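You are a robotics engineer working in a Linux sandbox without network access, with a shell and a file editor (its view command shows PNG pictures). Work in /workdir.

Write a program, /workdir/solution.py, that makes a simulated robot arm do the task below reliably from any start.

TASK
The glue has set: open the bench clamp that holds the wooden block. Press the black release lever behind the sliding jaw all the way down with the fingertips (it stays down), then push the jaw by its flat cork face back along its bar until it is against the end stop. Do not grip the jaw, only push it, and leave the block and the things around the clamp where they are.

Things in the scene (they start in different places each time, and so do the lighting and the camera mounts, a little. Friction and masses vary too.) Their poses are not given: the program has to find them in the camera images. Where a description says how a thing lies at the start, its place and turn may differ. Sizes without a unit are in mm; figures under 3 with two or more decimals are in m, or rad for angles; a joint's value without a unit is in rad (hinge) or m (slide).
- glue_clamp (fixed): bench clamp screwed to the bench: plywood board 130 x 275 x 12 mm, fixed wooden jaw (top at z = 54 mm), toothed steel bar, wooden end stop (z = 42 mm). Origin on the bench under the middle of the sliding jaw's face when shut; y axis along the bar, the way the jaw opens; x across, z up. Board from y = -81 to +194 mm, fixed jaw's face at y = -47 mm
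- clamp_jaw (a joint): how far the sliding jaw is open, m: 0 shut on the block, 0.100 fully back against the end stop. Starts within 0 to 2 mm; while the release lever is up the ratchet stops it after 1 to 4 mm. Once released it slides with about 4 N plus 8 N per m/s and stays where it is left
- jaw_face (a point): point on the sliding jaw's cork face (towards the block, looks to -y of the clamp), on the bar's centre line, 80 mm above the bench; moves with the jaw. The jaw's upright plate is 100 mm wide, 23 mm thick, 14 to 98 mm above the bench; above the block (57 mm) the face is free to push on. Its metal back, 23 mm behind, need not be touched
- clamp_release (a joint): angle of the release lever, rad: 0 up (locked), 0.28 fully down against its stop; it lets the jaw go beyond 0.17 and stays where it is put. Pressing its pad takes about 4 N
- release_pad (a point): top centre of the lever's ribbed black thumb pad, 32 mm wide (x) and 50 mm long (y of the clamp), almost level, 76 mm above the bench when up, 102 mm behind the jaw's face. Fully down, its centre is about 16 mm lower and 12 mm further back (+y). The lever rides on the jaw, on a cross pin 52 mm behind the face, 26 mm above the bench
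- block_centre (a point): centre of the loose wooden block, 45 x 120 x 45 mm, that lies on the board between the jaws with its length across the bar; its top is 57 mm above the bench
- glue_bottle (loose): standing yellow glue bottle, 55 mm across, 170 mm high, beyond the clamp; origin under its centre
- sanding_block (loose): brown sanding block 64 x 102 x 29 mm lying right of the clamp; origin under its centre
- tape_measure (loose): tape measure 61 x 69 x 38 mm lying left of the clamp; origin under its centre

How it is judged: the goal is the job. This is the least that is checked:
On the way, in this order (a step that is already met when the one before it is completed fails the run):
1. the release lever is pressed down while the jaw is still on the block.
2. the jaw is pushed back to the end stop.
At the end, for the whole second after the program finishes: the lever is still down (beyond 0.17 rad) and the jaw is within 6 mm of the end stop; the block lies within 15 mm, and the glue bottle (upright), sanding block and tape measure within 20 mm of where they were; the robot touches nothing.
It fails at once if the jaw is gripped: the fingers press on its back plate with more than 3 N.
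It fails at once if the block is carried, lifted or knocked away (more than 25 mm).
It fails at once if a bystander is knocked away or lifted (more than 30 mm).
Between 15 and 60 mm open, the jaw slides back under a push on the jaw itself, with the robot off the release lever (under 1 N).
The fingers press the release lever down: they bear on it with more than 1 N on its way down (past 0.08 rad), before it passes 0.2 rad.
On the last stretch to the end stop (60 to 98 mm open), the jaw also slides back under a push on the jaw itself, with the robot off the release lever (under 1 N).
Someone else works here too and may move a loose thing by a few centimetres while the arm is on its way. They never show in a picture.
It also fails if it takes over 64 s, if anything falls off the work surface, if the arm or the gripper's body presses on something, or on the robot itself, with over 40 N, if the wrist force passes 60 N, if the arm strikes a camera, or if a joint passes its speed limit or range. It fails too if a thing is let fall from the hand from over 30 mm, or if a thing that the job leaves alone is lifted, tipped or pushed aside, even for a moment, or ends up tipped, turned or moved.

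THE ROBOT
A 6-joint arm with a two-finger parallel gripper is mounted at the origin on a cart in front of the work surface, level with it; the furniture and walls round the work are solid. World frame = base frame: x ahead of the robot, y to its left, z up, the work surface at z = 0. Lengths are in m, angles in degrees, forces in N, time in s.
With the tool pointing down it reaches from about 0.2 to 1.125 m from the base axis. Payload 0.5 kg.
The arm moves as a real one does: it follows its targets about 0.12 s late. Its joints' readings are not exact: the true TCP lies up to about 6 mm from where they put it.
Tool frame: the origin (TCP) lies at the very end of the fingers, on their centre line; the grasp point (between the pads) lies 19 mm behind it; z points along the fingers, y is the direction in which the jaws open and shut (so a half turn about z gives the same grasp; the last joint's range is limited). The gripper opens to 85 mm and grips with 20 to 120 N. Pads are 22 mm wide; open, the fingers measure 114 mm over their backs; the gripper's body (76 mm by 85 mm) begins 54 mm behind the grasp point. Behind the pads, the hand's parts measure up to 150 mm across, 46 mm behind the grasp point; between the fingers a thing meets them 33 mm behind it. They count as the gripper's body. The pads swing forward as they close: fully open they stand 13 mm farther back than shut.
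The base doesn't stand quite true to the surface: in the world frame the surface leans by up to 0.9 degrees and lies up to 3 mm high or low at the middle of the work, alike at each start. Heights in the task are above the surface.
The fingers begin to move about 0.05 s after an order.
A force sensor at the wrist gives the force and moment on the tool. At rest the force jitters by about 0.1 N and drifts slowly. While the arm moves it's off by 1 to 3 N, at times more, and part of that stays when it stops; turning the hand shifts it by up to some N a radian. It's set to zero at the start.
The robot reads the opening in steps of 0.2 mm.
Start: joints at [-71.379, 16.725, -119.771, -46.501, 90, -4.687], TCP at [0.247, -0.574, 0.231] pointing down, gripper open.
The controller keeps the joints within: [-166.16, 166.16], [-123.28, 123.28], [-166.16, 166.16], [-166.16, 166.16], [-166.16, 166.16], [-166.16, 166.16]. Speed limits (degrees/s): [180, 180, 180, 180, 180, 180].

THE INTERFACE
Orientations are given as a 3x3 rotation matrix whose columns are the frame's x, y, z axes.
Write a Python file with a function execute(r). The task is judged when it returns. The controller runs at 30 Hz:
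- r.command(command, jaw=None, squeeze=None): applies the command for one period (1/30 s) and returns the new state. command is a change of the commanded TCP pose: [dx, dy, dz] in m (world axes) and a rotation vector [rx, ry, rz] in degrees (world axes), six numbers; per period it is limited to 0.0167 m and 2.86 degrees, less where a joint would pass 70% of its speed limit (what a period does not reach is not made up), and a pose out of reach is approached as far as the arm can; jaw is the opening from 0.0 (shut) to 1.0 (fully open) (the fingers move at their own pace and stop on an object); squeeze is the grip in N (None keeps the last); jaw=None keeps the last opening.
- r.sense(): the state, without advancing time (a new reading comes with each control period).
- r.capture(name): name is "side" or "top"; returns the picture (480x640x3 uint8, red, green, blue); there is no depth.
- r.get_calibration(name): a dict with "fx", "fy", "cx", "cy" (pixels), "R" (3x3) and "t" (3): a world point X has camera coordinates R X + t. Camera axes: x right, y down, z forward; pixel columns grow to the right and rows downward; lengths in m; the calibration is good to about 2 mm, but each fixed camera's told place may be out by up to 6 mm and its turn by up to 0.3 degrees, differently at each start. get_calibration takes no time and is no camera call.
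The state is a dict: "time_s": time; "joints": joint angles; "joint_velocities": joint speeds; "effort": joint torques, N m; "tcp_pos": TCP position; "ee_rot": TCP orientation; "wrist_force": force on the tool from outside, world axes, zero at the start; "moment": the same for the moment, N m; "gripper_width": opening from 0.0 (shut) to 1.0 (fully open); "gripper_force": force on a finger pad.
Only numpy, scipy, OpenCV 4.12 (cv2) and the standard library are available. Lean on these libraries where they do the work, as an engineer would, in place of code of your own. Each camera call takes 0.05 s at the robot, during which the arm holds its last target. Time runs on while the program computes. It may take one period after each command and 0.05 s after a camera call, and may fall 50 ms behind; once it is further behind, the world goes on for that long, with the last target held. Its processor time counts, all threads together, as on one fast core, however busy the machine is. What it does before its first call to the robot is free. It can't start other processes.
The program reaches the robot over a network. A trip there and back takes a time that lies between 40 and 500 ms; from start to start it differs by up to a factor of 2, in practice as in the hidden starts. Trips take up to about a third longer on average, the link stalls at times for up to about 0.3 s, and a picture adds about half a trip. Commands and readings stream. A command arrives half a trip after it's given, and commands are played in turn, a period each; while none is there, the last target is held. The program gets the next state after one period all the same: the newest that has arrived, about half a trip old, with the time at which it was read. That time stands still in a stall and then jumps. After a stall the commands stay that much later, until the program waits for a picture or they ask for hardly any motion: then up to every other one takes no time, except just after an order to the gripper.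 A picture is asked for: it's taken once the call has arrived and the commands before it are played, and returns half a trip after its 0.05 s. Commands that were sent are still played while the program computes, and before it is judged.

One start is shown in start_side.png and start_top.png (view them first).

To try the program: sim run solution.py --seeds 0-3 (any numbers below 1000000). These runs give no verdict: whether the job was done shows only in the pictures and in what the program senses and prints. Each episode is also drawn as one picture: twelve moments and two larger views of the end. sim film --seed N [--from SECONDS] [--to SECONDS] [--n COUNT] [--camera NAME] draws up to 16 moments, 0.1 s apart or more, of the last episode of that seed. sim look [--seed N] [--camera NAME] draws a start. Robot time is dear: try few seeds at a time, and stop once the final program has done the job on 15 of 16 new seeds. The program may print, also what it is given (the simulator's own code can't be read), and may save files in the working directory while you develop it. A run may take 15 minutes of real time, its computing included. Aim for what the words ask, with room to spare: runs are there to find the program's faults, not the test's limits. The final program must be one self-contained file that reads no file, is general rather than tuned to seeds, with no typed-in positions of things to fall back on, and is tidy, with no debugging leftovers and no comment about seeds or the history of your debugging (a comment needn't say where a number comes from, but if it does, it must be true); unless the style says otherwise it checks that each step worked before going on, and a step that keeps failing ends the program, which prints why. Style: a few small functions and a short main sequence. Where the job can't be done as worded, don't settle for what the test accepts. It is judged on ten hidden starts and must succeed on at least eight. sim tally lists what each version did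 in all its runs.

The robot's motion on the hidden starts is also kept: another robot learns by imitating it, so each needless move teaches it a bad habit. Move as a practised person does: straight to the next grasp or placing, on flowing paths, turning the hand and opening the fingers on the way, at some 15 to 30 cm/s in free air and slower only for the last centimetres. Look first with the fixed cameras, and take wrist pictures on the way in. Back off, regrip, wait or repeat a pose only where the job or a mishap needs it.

View /workdir/start_side.png

View /workdir/start_top.png

```bash
cd /workdir; ls -la; sim --help; nproc; python3 -c "import cv2,scipy;print(cv2.__version__,scipy.__version__)"
```

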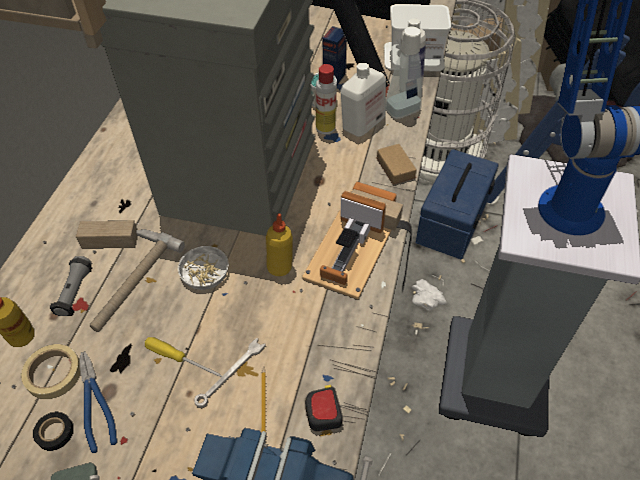

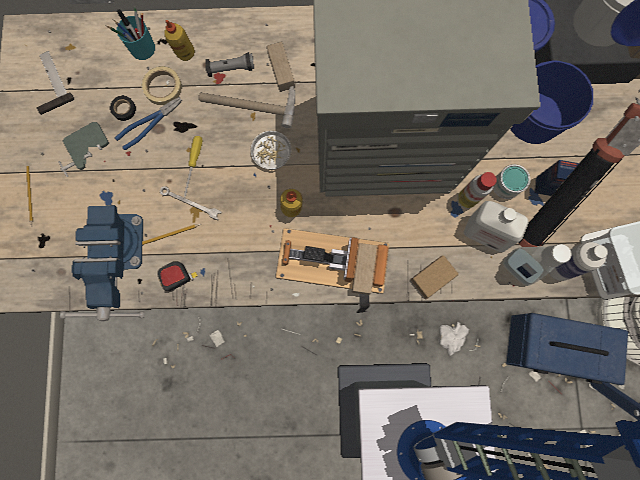

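```text
total 1028
drwxr-xr-x  3 agent agent   4096 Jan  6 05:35 .
drwxr-xr-x 23 root  root    4096 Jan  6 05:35 ..
drwxr-xr-x  2 agent agent   4096 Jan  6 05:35 pics
-rw-r--r--  1 agent agent 521312 Jan  1  1970 start_side.png
-rw-r--r--  1 agent agent 514937 Jan  1  1970 start_top.png
usage: sim [-h] {run,look,film,tally} ...

positional arguments:
  {run,look,film,tally}

options:
  -h, --help            show this help message and exit
4
4.12.0 1.16.1
```

```bash
cd /workdir; for c in run look film tally; do sim $c --help; done; ls pics
python3 -c "
import cv2
a=cv2.imread('start_top.png')[200:330,260:410];b=cv2.imread('start_side.png')[170:310,285:425]
cv2.imwrite('z.png',cv2.hconcat([cv2.resize(a,(900,780),interpolation=cv2.INTER_CUBIC),cv2.resize(b,(780,780),interpolation=cv2.INTER_CUBIC)]))"
```

View /workdir/z.png

```text
usage: sim run [-h] [--seeds SEEDS] [--film] program

positional arguments:
  program

options:
  -h, --help     show this help message and exit
  --seeds SEEDS
  --film
usage: sim look [-h] [--seed SEED] [--camera CAMERA]

options:
  -h, --help       show this help message and exit
  --seed SEED
  --camera CAMERA
usage: sim film [-h] [--seed SEED] [--from START] [--to STOP] [--n N]
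                [--camera CAMERA]

options:
  -h, --help       show this help message and exit
  --seed SEED
  --from START
  --to STOP
  --n N
  --camera CAMERA
usage: sim tally [-h] [program]

positional arguments:
  program

options:
  -h, --help  show this help message and exit
```

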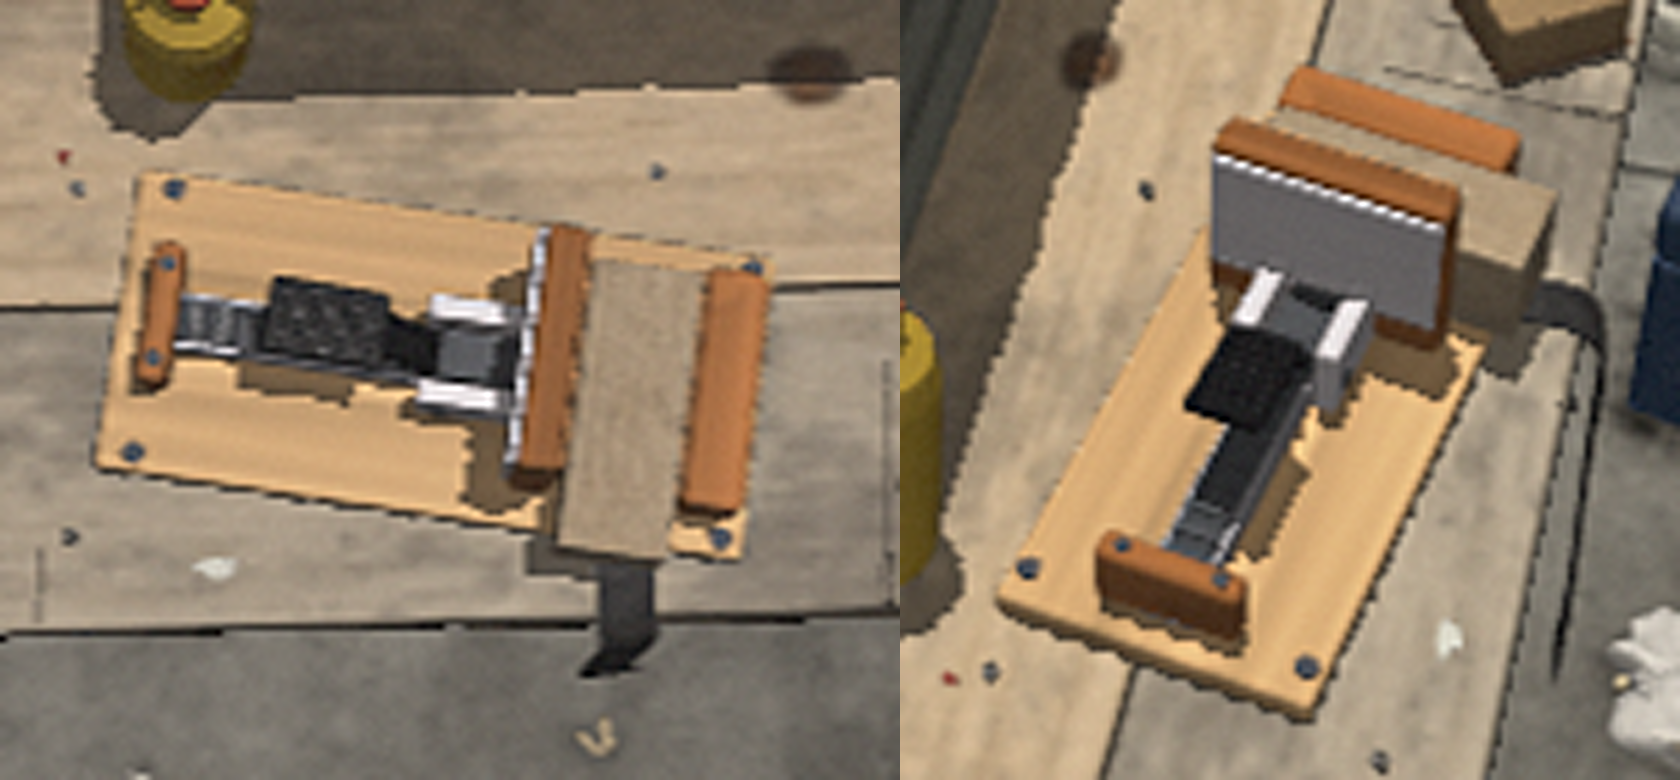

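```bash
cd /workdir; for s in 0 1; do sim look --seed $s; done; ls pics
cat > grab.py <<'E'
import numpy as np, pickle, time
def execute(r):
    d={n:(r.capture(n),r.get_calibration(n)) for n in("top","side")}
    s=r.sense(); print(s); print(d['top'][1],d['side'][1])
    pickle.dump(d,open('data/g%d.pkl'%time.time_ns(),'wb'))
E
mkdir -p data; sim run grab.py --seeds 0-0; ls data
```

```text
picture: /workdir/pics/look_1.png
picture: /workdir/pics/look_2.png
look_1.png
look_2.png
seed 0: ran (2.55 s)
  peaks (forces smoothed over 0.04 s; joint_speed as a share of its limit): {'wrist_N': 0.07, 'joint_speed': 0.0}
  printed:
    {'time_s': 1.0583, 'joints': array([ -71.37917174,   16.7693868 , -119.84964145,  -46.47069558,
             90.00024953,   -4.68667983]), 'joint_velocities': array([-0.01354699, -0.05311403,  0.01638347,  0.08741383,  0.04422296,
           -0.00223549]), 'effort': array([ 1.24585325e-03, -2.51150168e+01,  9.25841815e+00, -1.70278374e+00,
            6.09021286e-02,  7.21932802e-02]), 'tcp_pos': array([ 0.24703701, -0.57319796,  0.23013874]), 'ee_rot': array([[ 3.95664787e-01, -9.18394632e-01, -8.22515542e-04],
           [-9.18391377e-01, -3.95665583e-01,  2.45475906e-03],
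           [-2.57987863e-03, -2.15870539e-04, -9.99996649e-01]]), 'wrist_force': array([-0.0718897 , -0.12064294, -0.11930734]), 'moment': array([-0.00730469, -0.00012363, -0.00226538]), 'gripper_force': 0.0, 'gripper_width': 1.0000936768149882}
    {'fx': 546.2406547525107, 'fy': 546.2406547525107, 'cx': 309.89892409875705, 'cy': 231.52073833935862, 'R': array([[-0.00462566, -0.99997514, -0.00532149],
           [-0.98069833,  0.00557659, -0.19544739],
           [ 0.1954722 ,  0.0043147 , -0.98069975]]), 't': array([0.29001159, 0.54614189, 1.28134826])} {'fx': 625.5708171968128, 'fy': 625.5708171968128, 'cx': 326.14637729576935, 'cy': 240.72151607315803, 'R': array([[-0.96577755, -0.25933974, -0.00407798],
           [-0.19767018,  0.74611849, -0.63579375],
           [ 0.16792924, -0.61322923, -0.77184822]]), 't': array([ 0.57208285, -0.04198674,  1.45447832])}
1 run
g1799213790218905709.pkl
```

View /workdir/pics/look_1.png

View /workdir/pics/look_2.png

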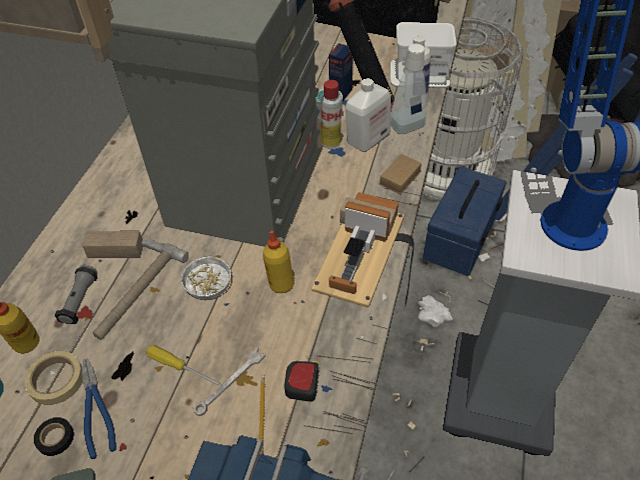

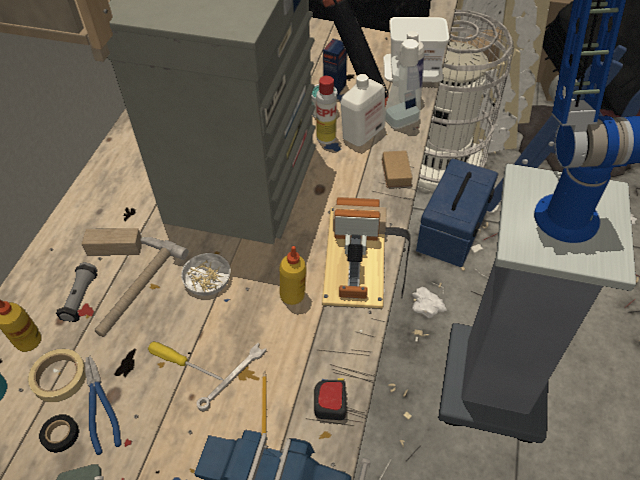

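```bash
cd /workdir; sed -i '/print/d' grab.py; sim run grab.py --seeds 1-9 | grep seed; python3 -c "
import cv2,pickle,glob,numpy as np
T=[];S=[]
for f in sorted(glob.glob('data/g*')):
    d=pickle.load(open(f,'rb'))
    T.append(cv2.resize(d['top'][0][180:340,240:440,::-1],None,fx=2,fy=2));S.append(cv2.resize(d['side'][0][160:330,260:460,::-1],None,fx=2,fy=2))
    for n in d: c=d[n][1];print(n,(-c['R'].T@c['t']).round(3),end=' ')
    print()
cv2.imwrite('z.png',np.vstack([np.hstack(T[:5]),np.hstack(S[:5]),np.hstack(T[5:]),np.hstack(S[5:])]))"
```

View /workdir/z.png

```text
seed 1: ran (2.35 s)
seed 2: ran (2.0 s)
seed 3: ran (2.51 s)
seed 4: ran (2.01 s)
seed 5: ran (2.49 s)
seed 6: ran (2.27 s)
seed 7: ran (2.4 s)
seed 8: ran (2.2 s)
seed 9: ran (2.14 s)
top [0.286 0.281 1.365] side [0.3   1.072 1.098] 
top [0.286 0.271 1.36 ] side [0.318 1.076 1.121] 
top [0.288 0.263 1.384] side [0.3   1.069 1.113] 
top [0.288 0.269 1.357] side [0.307 1.078 1.122] 
top [0.273 0.263 1.389] side [0.323 1.071 1.116] 
top [0.263 0.269 1.387] side [0.329 1.066 1.107] 
top [0.271 0.25  1.388] side [0.303 1.066 1.122] 
top [0.288 0.28  1.357] side [0.302 1.053 1.092] 
top [0.262 0.275 1.379] side [0.329 1.08  1.115] 
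top [0.261 0.264 1.384] side [0.319 1.052 1.105]
```

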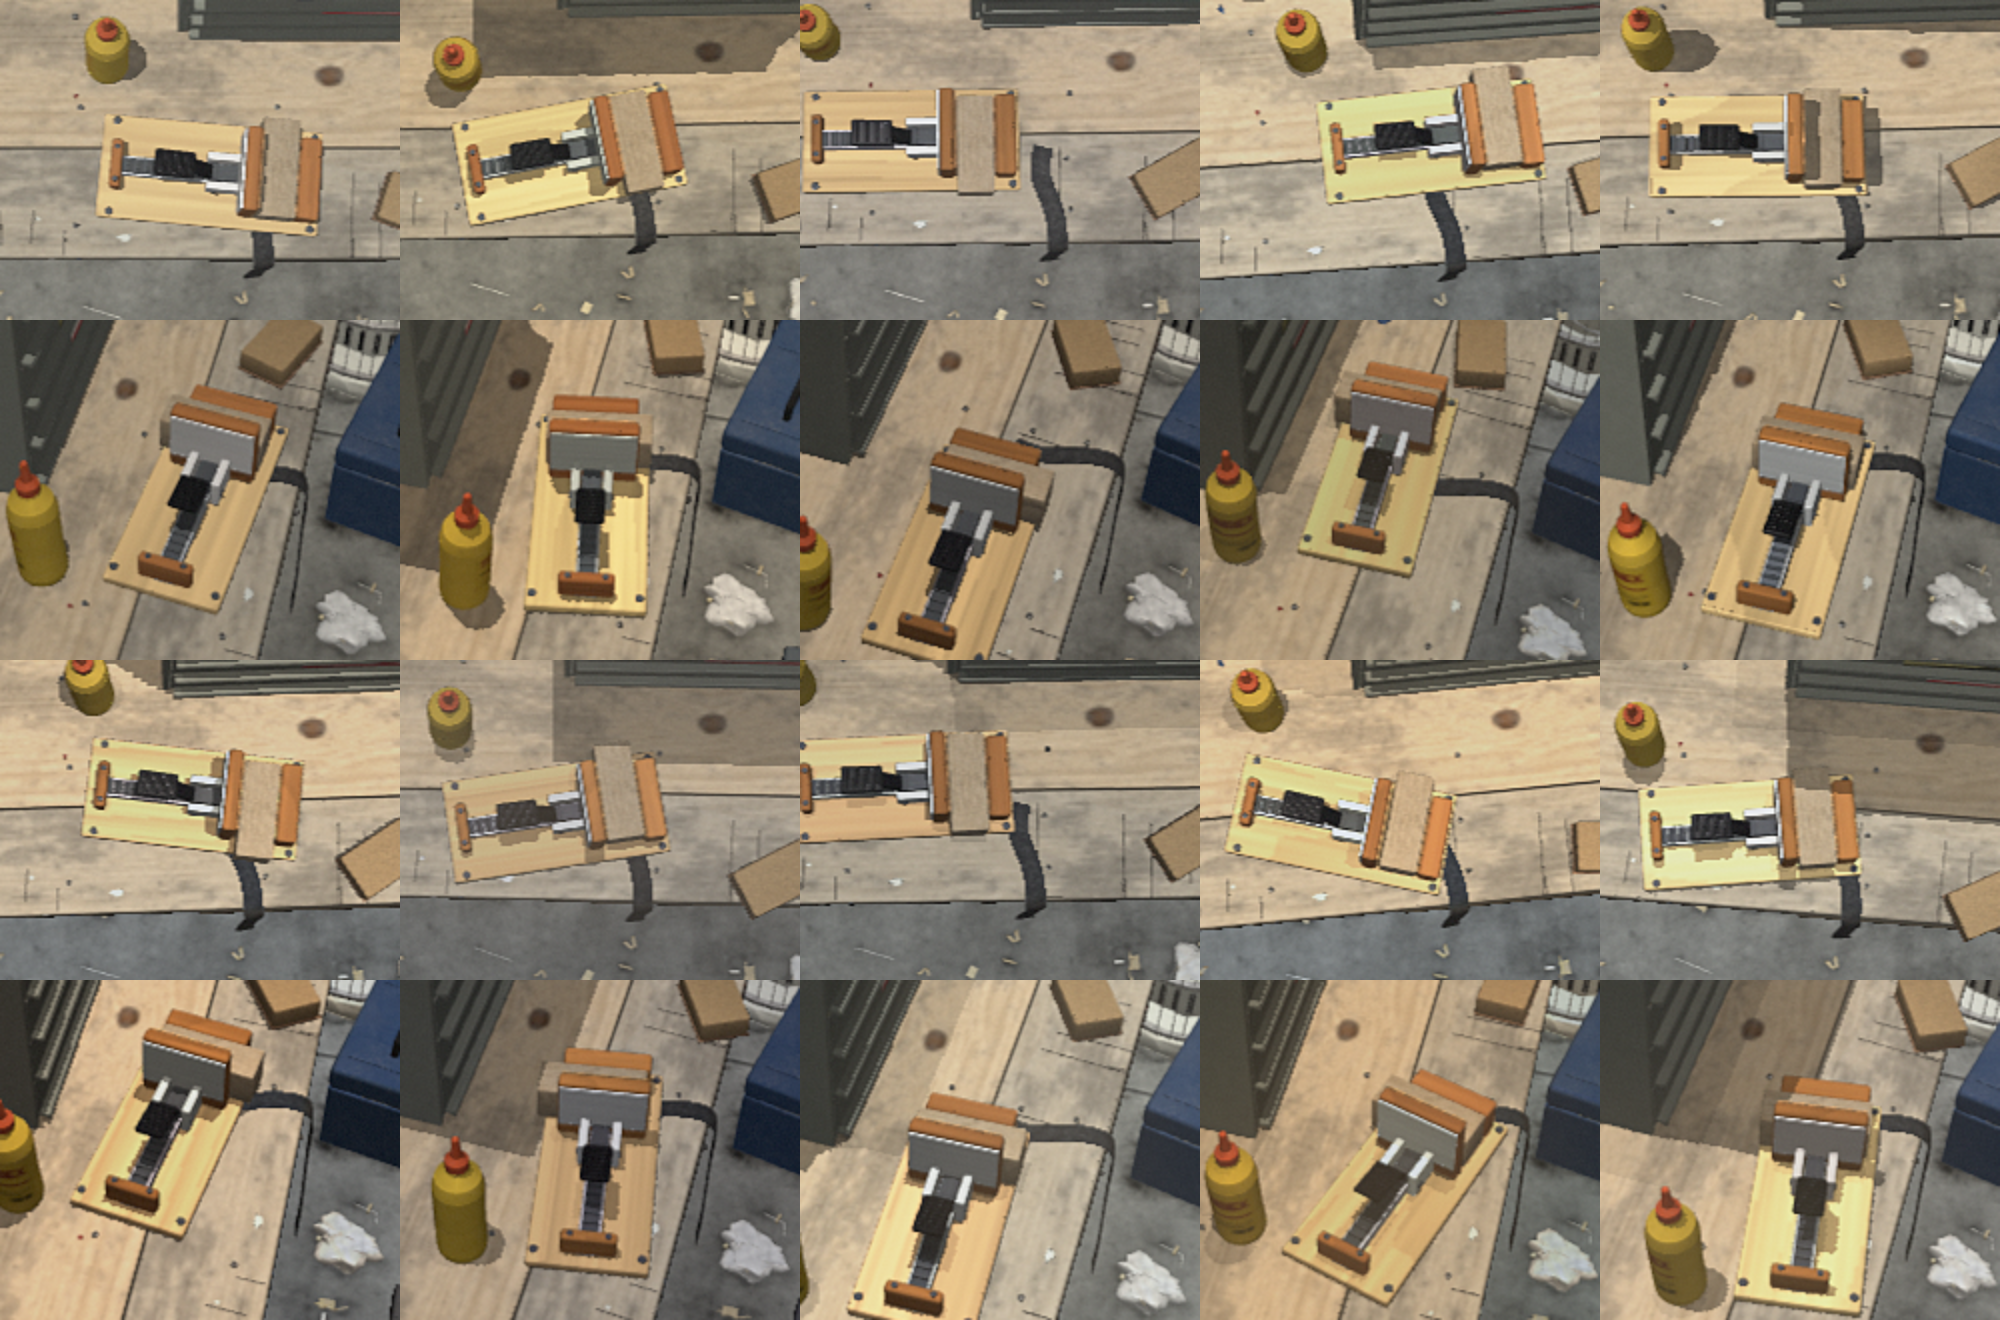

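```bash
cd /workdir; cat > t1.py <<'E'
import cv2,pickle,glob,numpy as np
D=[pickle.load(open(f,'rb')) for f in sorted(glob.glob('data/g*'))]
def proj(c,P):
    q=P@c['R'].T+c['t'];return q[...,:2]/q[...,2:]*[c['fx'],c['fy']]+[c['cx'],c['cy']]
d=D[2];out=[]
for z in(.012,.048,.098):
  row=[]
  for n in('top','side'):
    X,Y=np.meshgrid(np.arange(.56,.36,-.0004),np.arange(.52,.12,-.0004),indexing='ij')
    uv=proj(d[n][1],np.dstack([X,Y,0*X+z])).astype('f4')
    im=cv2.remap(d[n][0],uv,None,cv2.INTER_CUBIC)[...,::-1].copy()
    for k in range(0,1000,50): im[:8,k]=0;im[k:k+1,:8]=0
    row.append(im)
  out.append(np.hstack(row))
cv2.imwrite('z.png',np.vstack(out))
a=cv2.resize(d['top'][0][100:400,420:640,::-1],None,fx=3,fy=3);b=cv2.resize(d['side'][0][0:300,290:560,::-1],None,fx=3,fy=3)
cv2.imwrite('z2.png',np.hstack([a,b]))
E
python3 t1.py
```

View /workdir/z.png

View /workdir/z2.png

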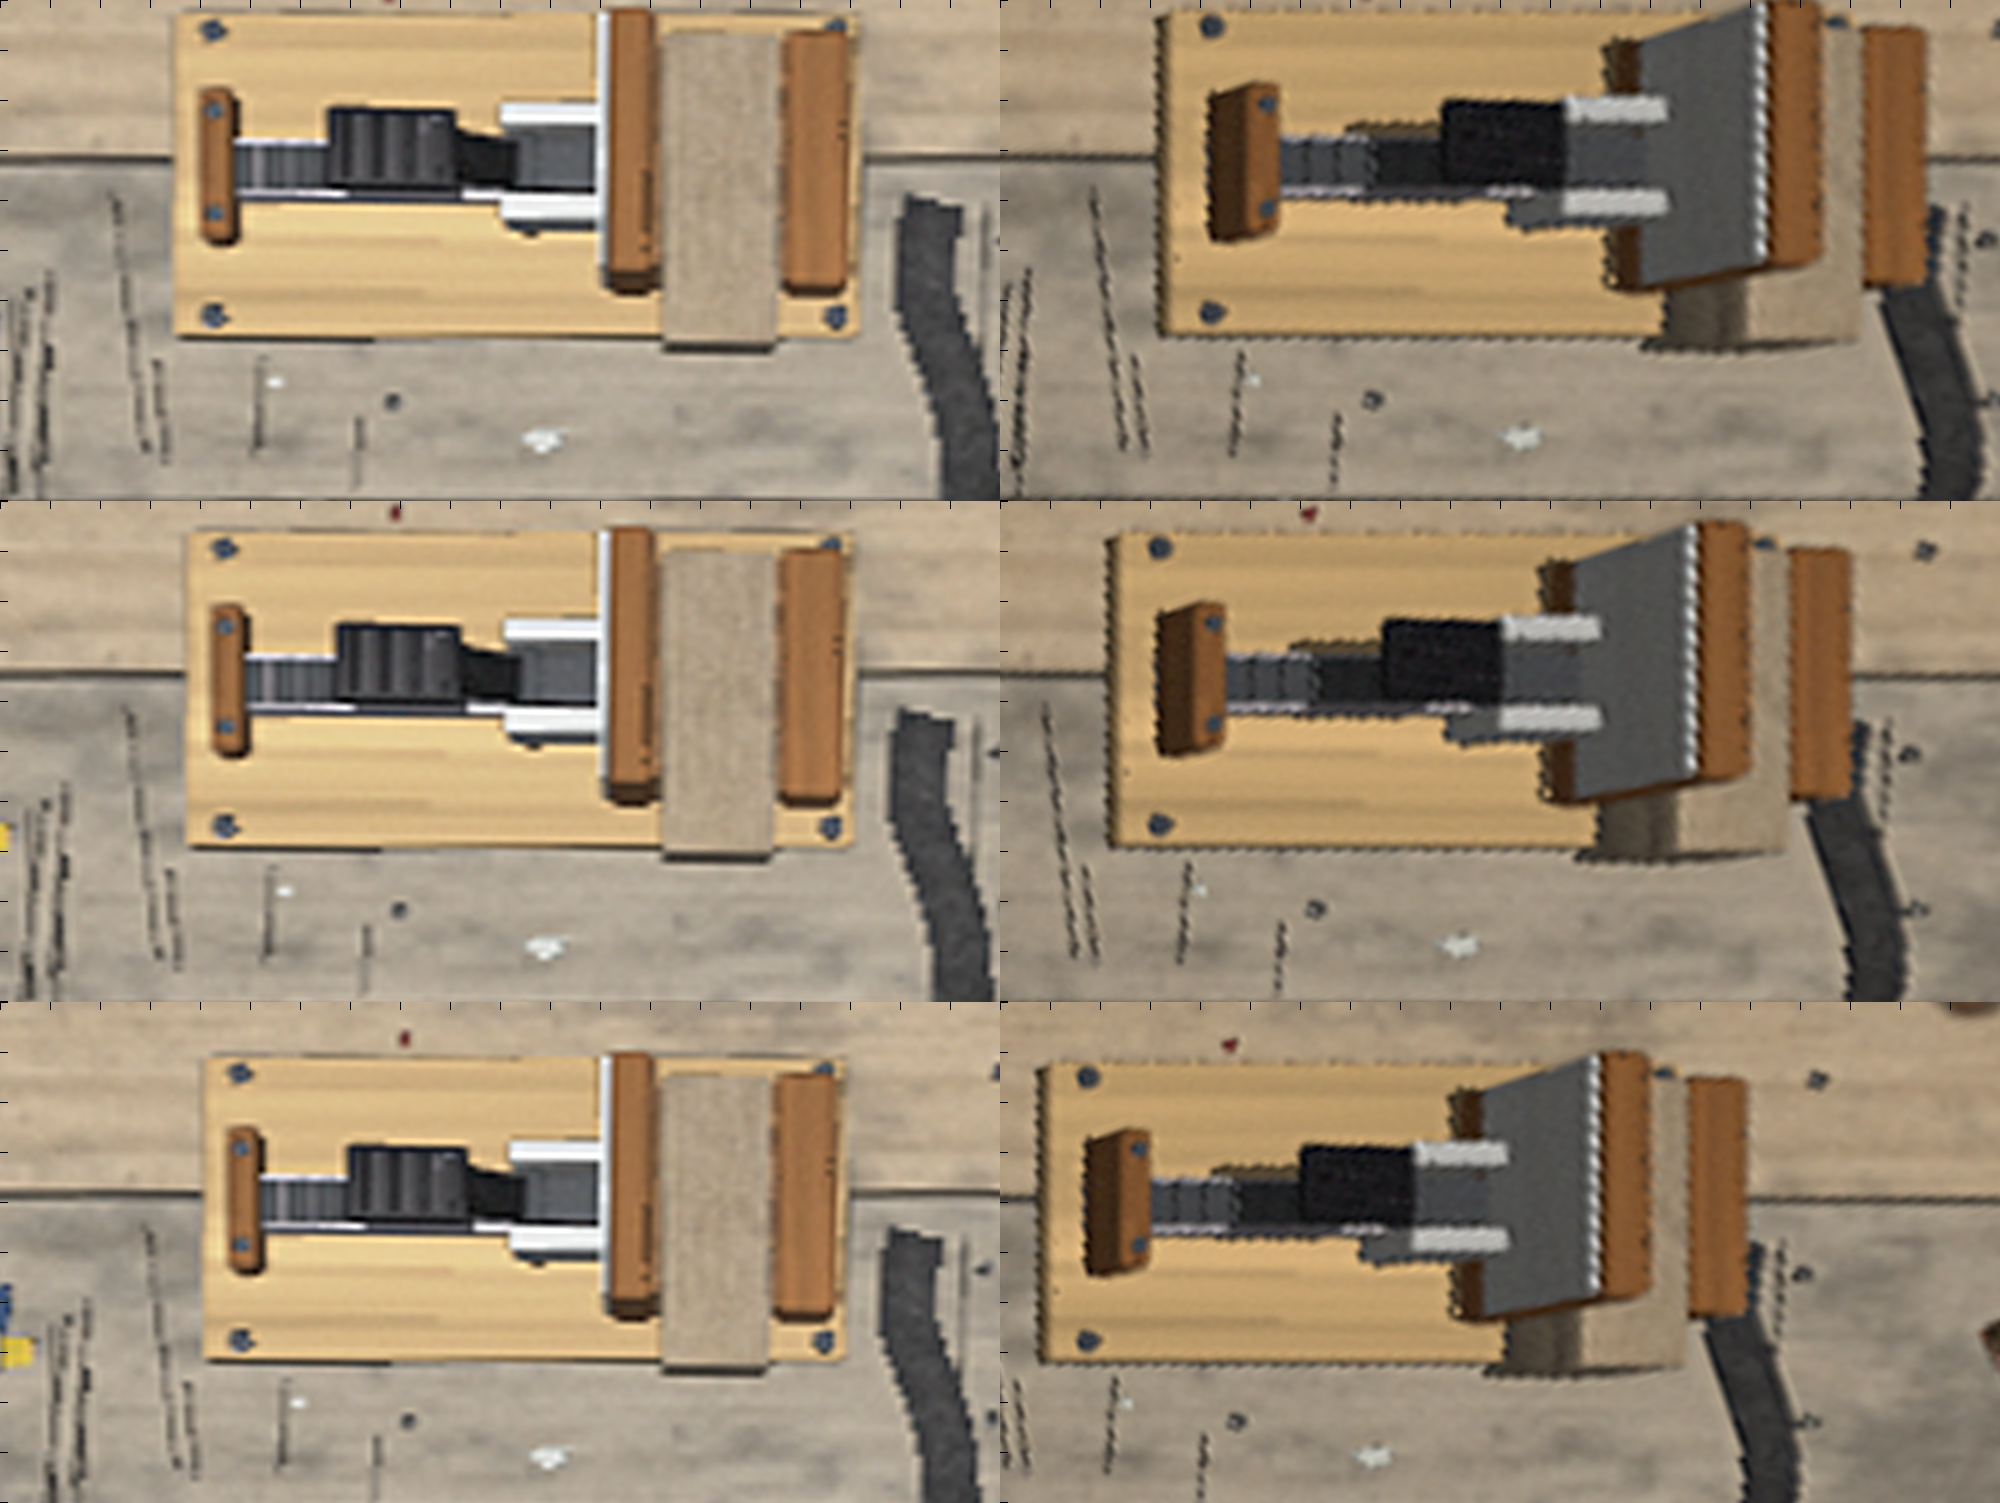

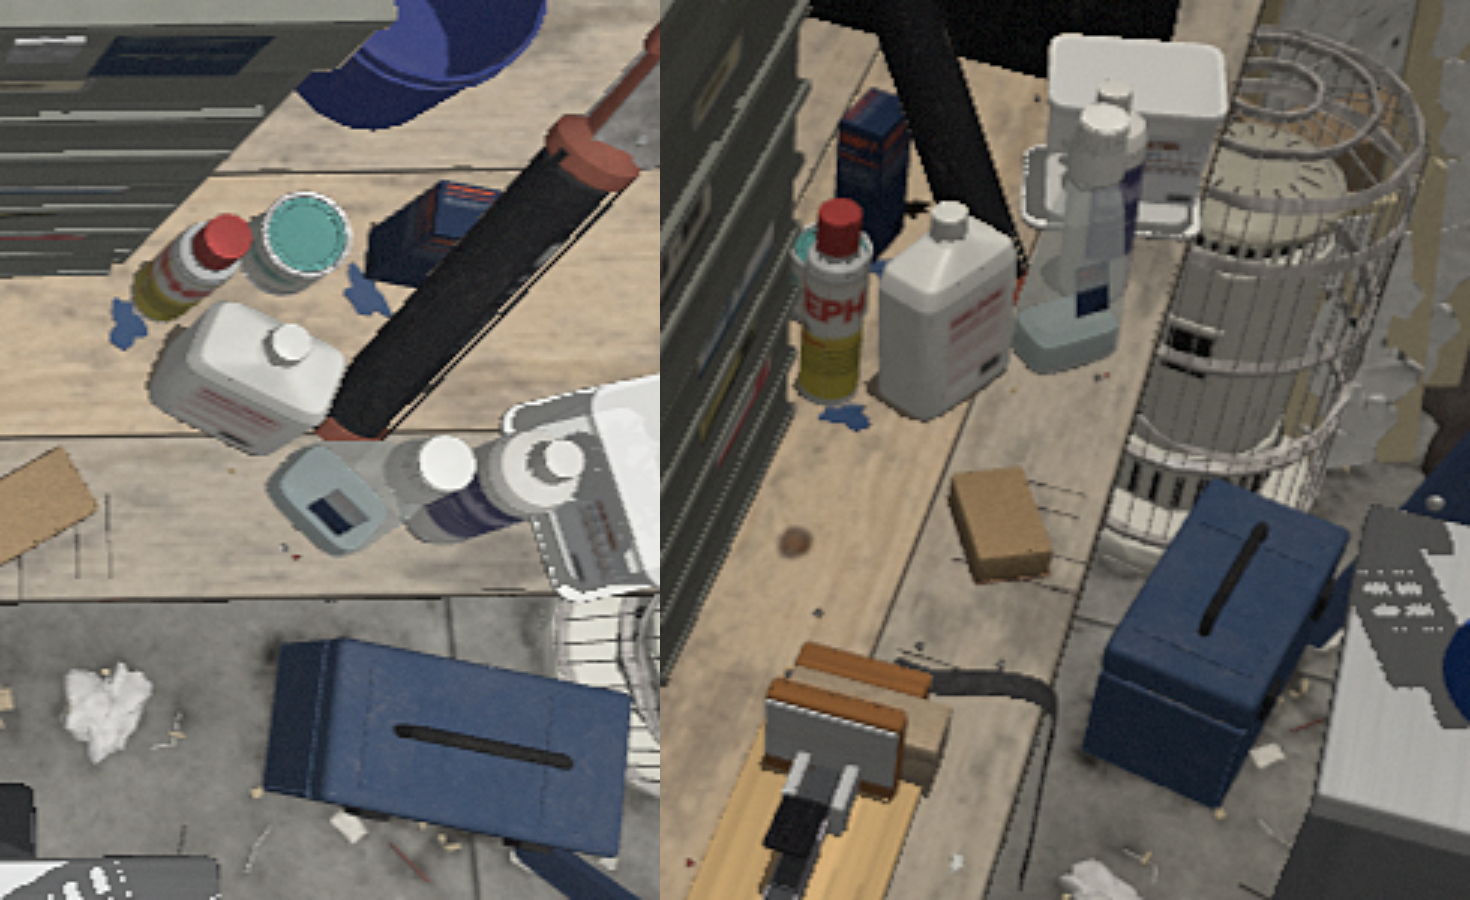

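```bash
cd /workdir; cat > percep.py <<'E'
import cv2
import numpy as np
from scipy.optimize import minimize

MM = 1e-3

# Level faces of the shut clamp in its own frame, mm: half width, y from, y to, height.
FIXED_JAW = (50, -72, -47, 54)
SLIDING_JAW = (50, 1, 19, 98)
END_STOP = (30, 166, 179, 42)
PAD = (16, 77, 127, 76)
BLOCK = (35, -44, -14, 57)
BOARD = (65, -81, 194, 12)


def to_world(pose, points):
    """Clamp-frame points (mm) in the world (m), for a clamp pose (x, y, yaw)."""
    c, s = np.cos(pose[2]), np.sin(pose[2])
    return MM * np.asarray(points) @ np.array([[c, s, 0], [-s, c, 0], [0, 0, 1]]) + [pose[0], pose[1], 0]


def sample(image, cal, points):
    """Image values at an (n, m, 3) array of world points."""
    q = points @ cal["R"].T + cal["t"]
    uv = q[..., :2] / q[..., 2:] * [cal["fx"], cal["fy"]] + [cal["cx"], cal["cy"]]
    return cv2.remap(image, uv.astype(np.float32), None, cv2.INTER_LINEAR)


def colour_maps(picture):
    """Two channels from 0 to 1: how orange and how black each pixel is."""
    rgb = picture.astype(np.float32) + 1
    red, green, blue = cv2.split(rgb)
    orange = np.clip(((red - green) / (red + green) - 0.13) / 0.08, 0, 1) * (green > blue)
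    black = np.clip((110 - rgb.max(axis=2)) / 50, 0, 1) * (1 - orange)
    return cv2.merge([orange, black])


def face_grid(face):
    half, y0, y1, z = face
    return [(x, y, z) for x in np.linspace(-0.85, 0.85, 7) * half for y in y0 + np.linspace(0.2, 0.8, 3) * (y1 - y0)]


def face_rim(face, inset):
    half, y0, y1, z = face
    steps = np.linspace(0.1, 0.9, 12)
    ends = [((2 * s - 1) * half, y, z) for y in (y0 + inset, y1 - inset) for s in steps]
    sides = [(x, y0 + s * (y1 - y0), z) for x in (inset - half, half - inset) for s in steps]
    return ends + sides


def search_clamp(maps, cal):
    """Rough pose: match the clamp's pattern against a plan view of all that the arm can reach."""
    cell, reach = 5, 200
    xs, ys = np.arange(0, 1100, cell), np.arange(-900, 900, cell)
    gx, gy = np.meshgrid(xs, ys, indexing="ij")
    plan = sample(cv2.blur(maps, (3, 3)), cal, MM * np.dstack([gx, gy, np.full(gx.shape, 65)]))
    size = 2 * reach // cell + 1
    pattern = np.zeros((size, size, 2), np.float32)
    for (half, y0, y1, _), channel in ((FIXED_JAW, 0), (SLIDING_JAW, 0), (END_STOP, 0), (PAD, 1)):
        i0, i1, j0, j1 = (round((v + reach) / cell) for v in (-half, half, y0, y1))
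        pattern[i0:i1 + 1, j0:j1 + 1, channel] = 1
    ...
E
cat > t2.py <<'E'
from t1 import *
def tri(a,b):
    a=np.array(a)/3+[420,100];b=np.array(b)/3+[290,0]
    P=[np.array([[c['fx'],0,c['cx']],[0,c['fy'],c['cy']],[0,0,1]])@np.c_[c['R'],c['t']] for c in(d['top'][1],d['side'][1])]
    X=cv2.triangulatePoints(*P,a,b);return (X[:3,0]/X[3]).round(3)
for n,a,b in[('spray',(447,462),(1103-660,120)),('b2',(563,460),(1115-660,92)),('jug',(290,342),(950-660,210)),('tub',(592,395),(1052-660,105)),('toolbox',(400,730),(1205-660,632))]:print(n,tri(a,b))
for n in range(10):
    dd=D[n];im=dd['top'][0].astype(float)
    for nm in('top','side'):
        im=dd[nm][0].astype(float)+1
        o=(im[...,0]-im[...,1])/(im[...,0]+im[...,1])
        g=np.clip(o/.35*255,0,255).astype('u1')
        dd[nm+'o']=cv2.resize(g[180:340,220:420] if nm=='top' else g[160:330,260:460],None,fx=2,fy=2)
T=[x['topo'] for x in D];S=[x['sideo'] for x in D]
cv2.imwrite('z.png',np.vstack([np.hstack(T[:5]),np.hstack(S[:5]),np.hstack(T[5:]),np.hstack(S[5:])]))
E
python3 t2.py
```

View /workdir/z.png

```text
spray [ 0.44  -0.275  0.231]
b2 [ 0.445 -0.377  0.193]
jug [ 0.539 -0.192  0.176]
tub [ 0.504 -0.44   0.128]
toolbox [ 0.228 -0.611 -0.681]
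```

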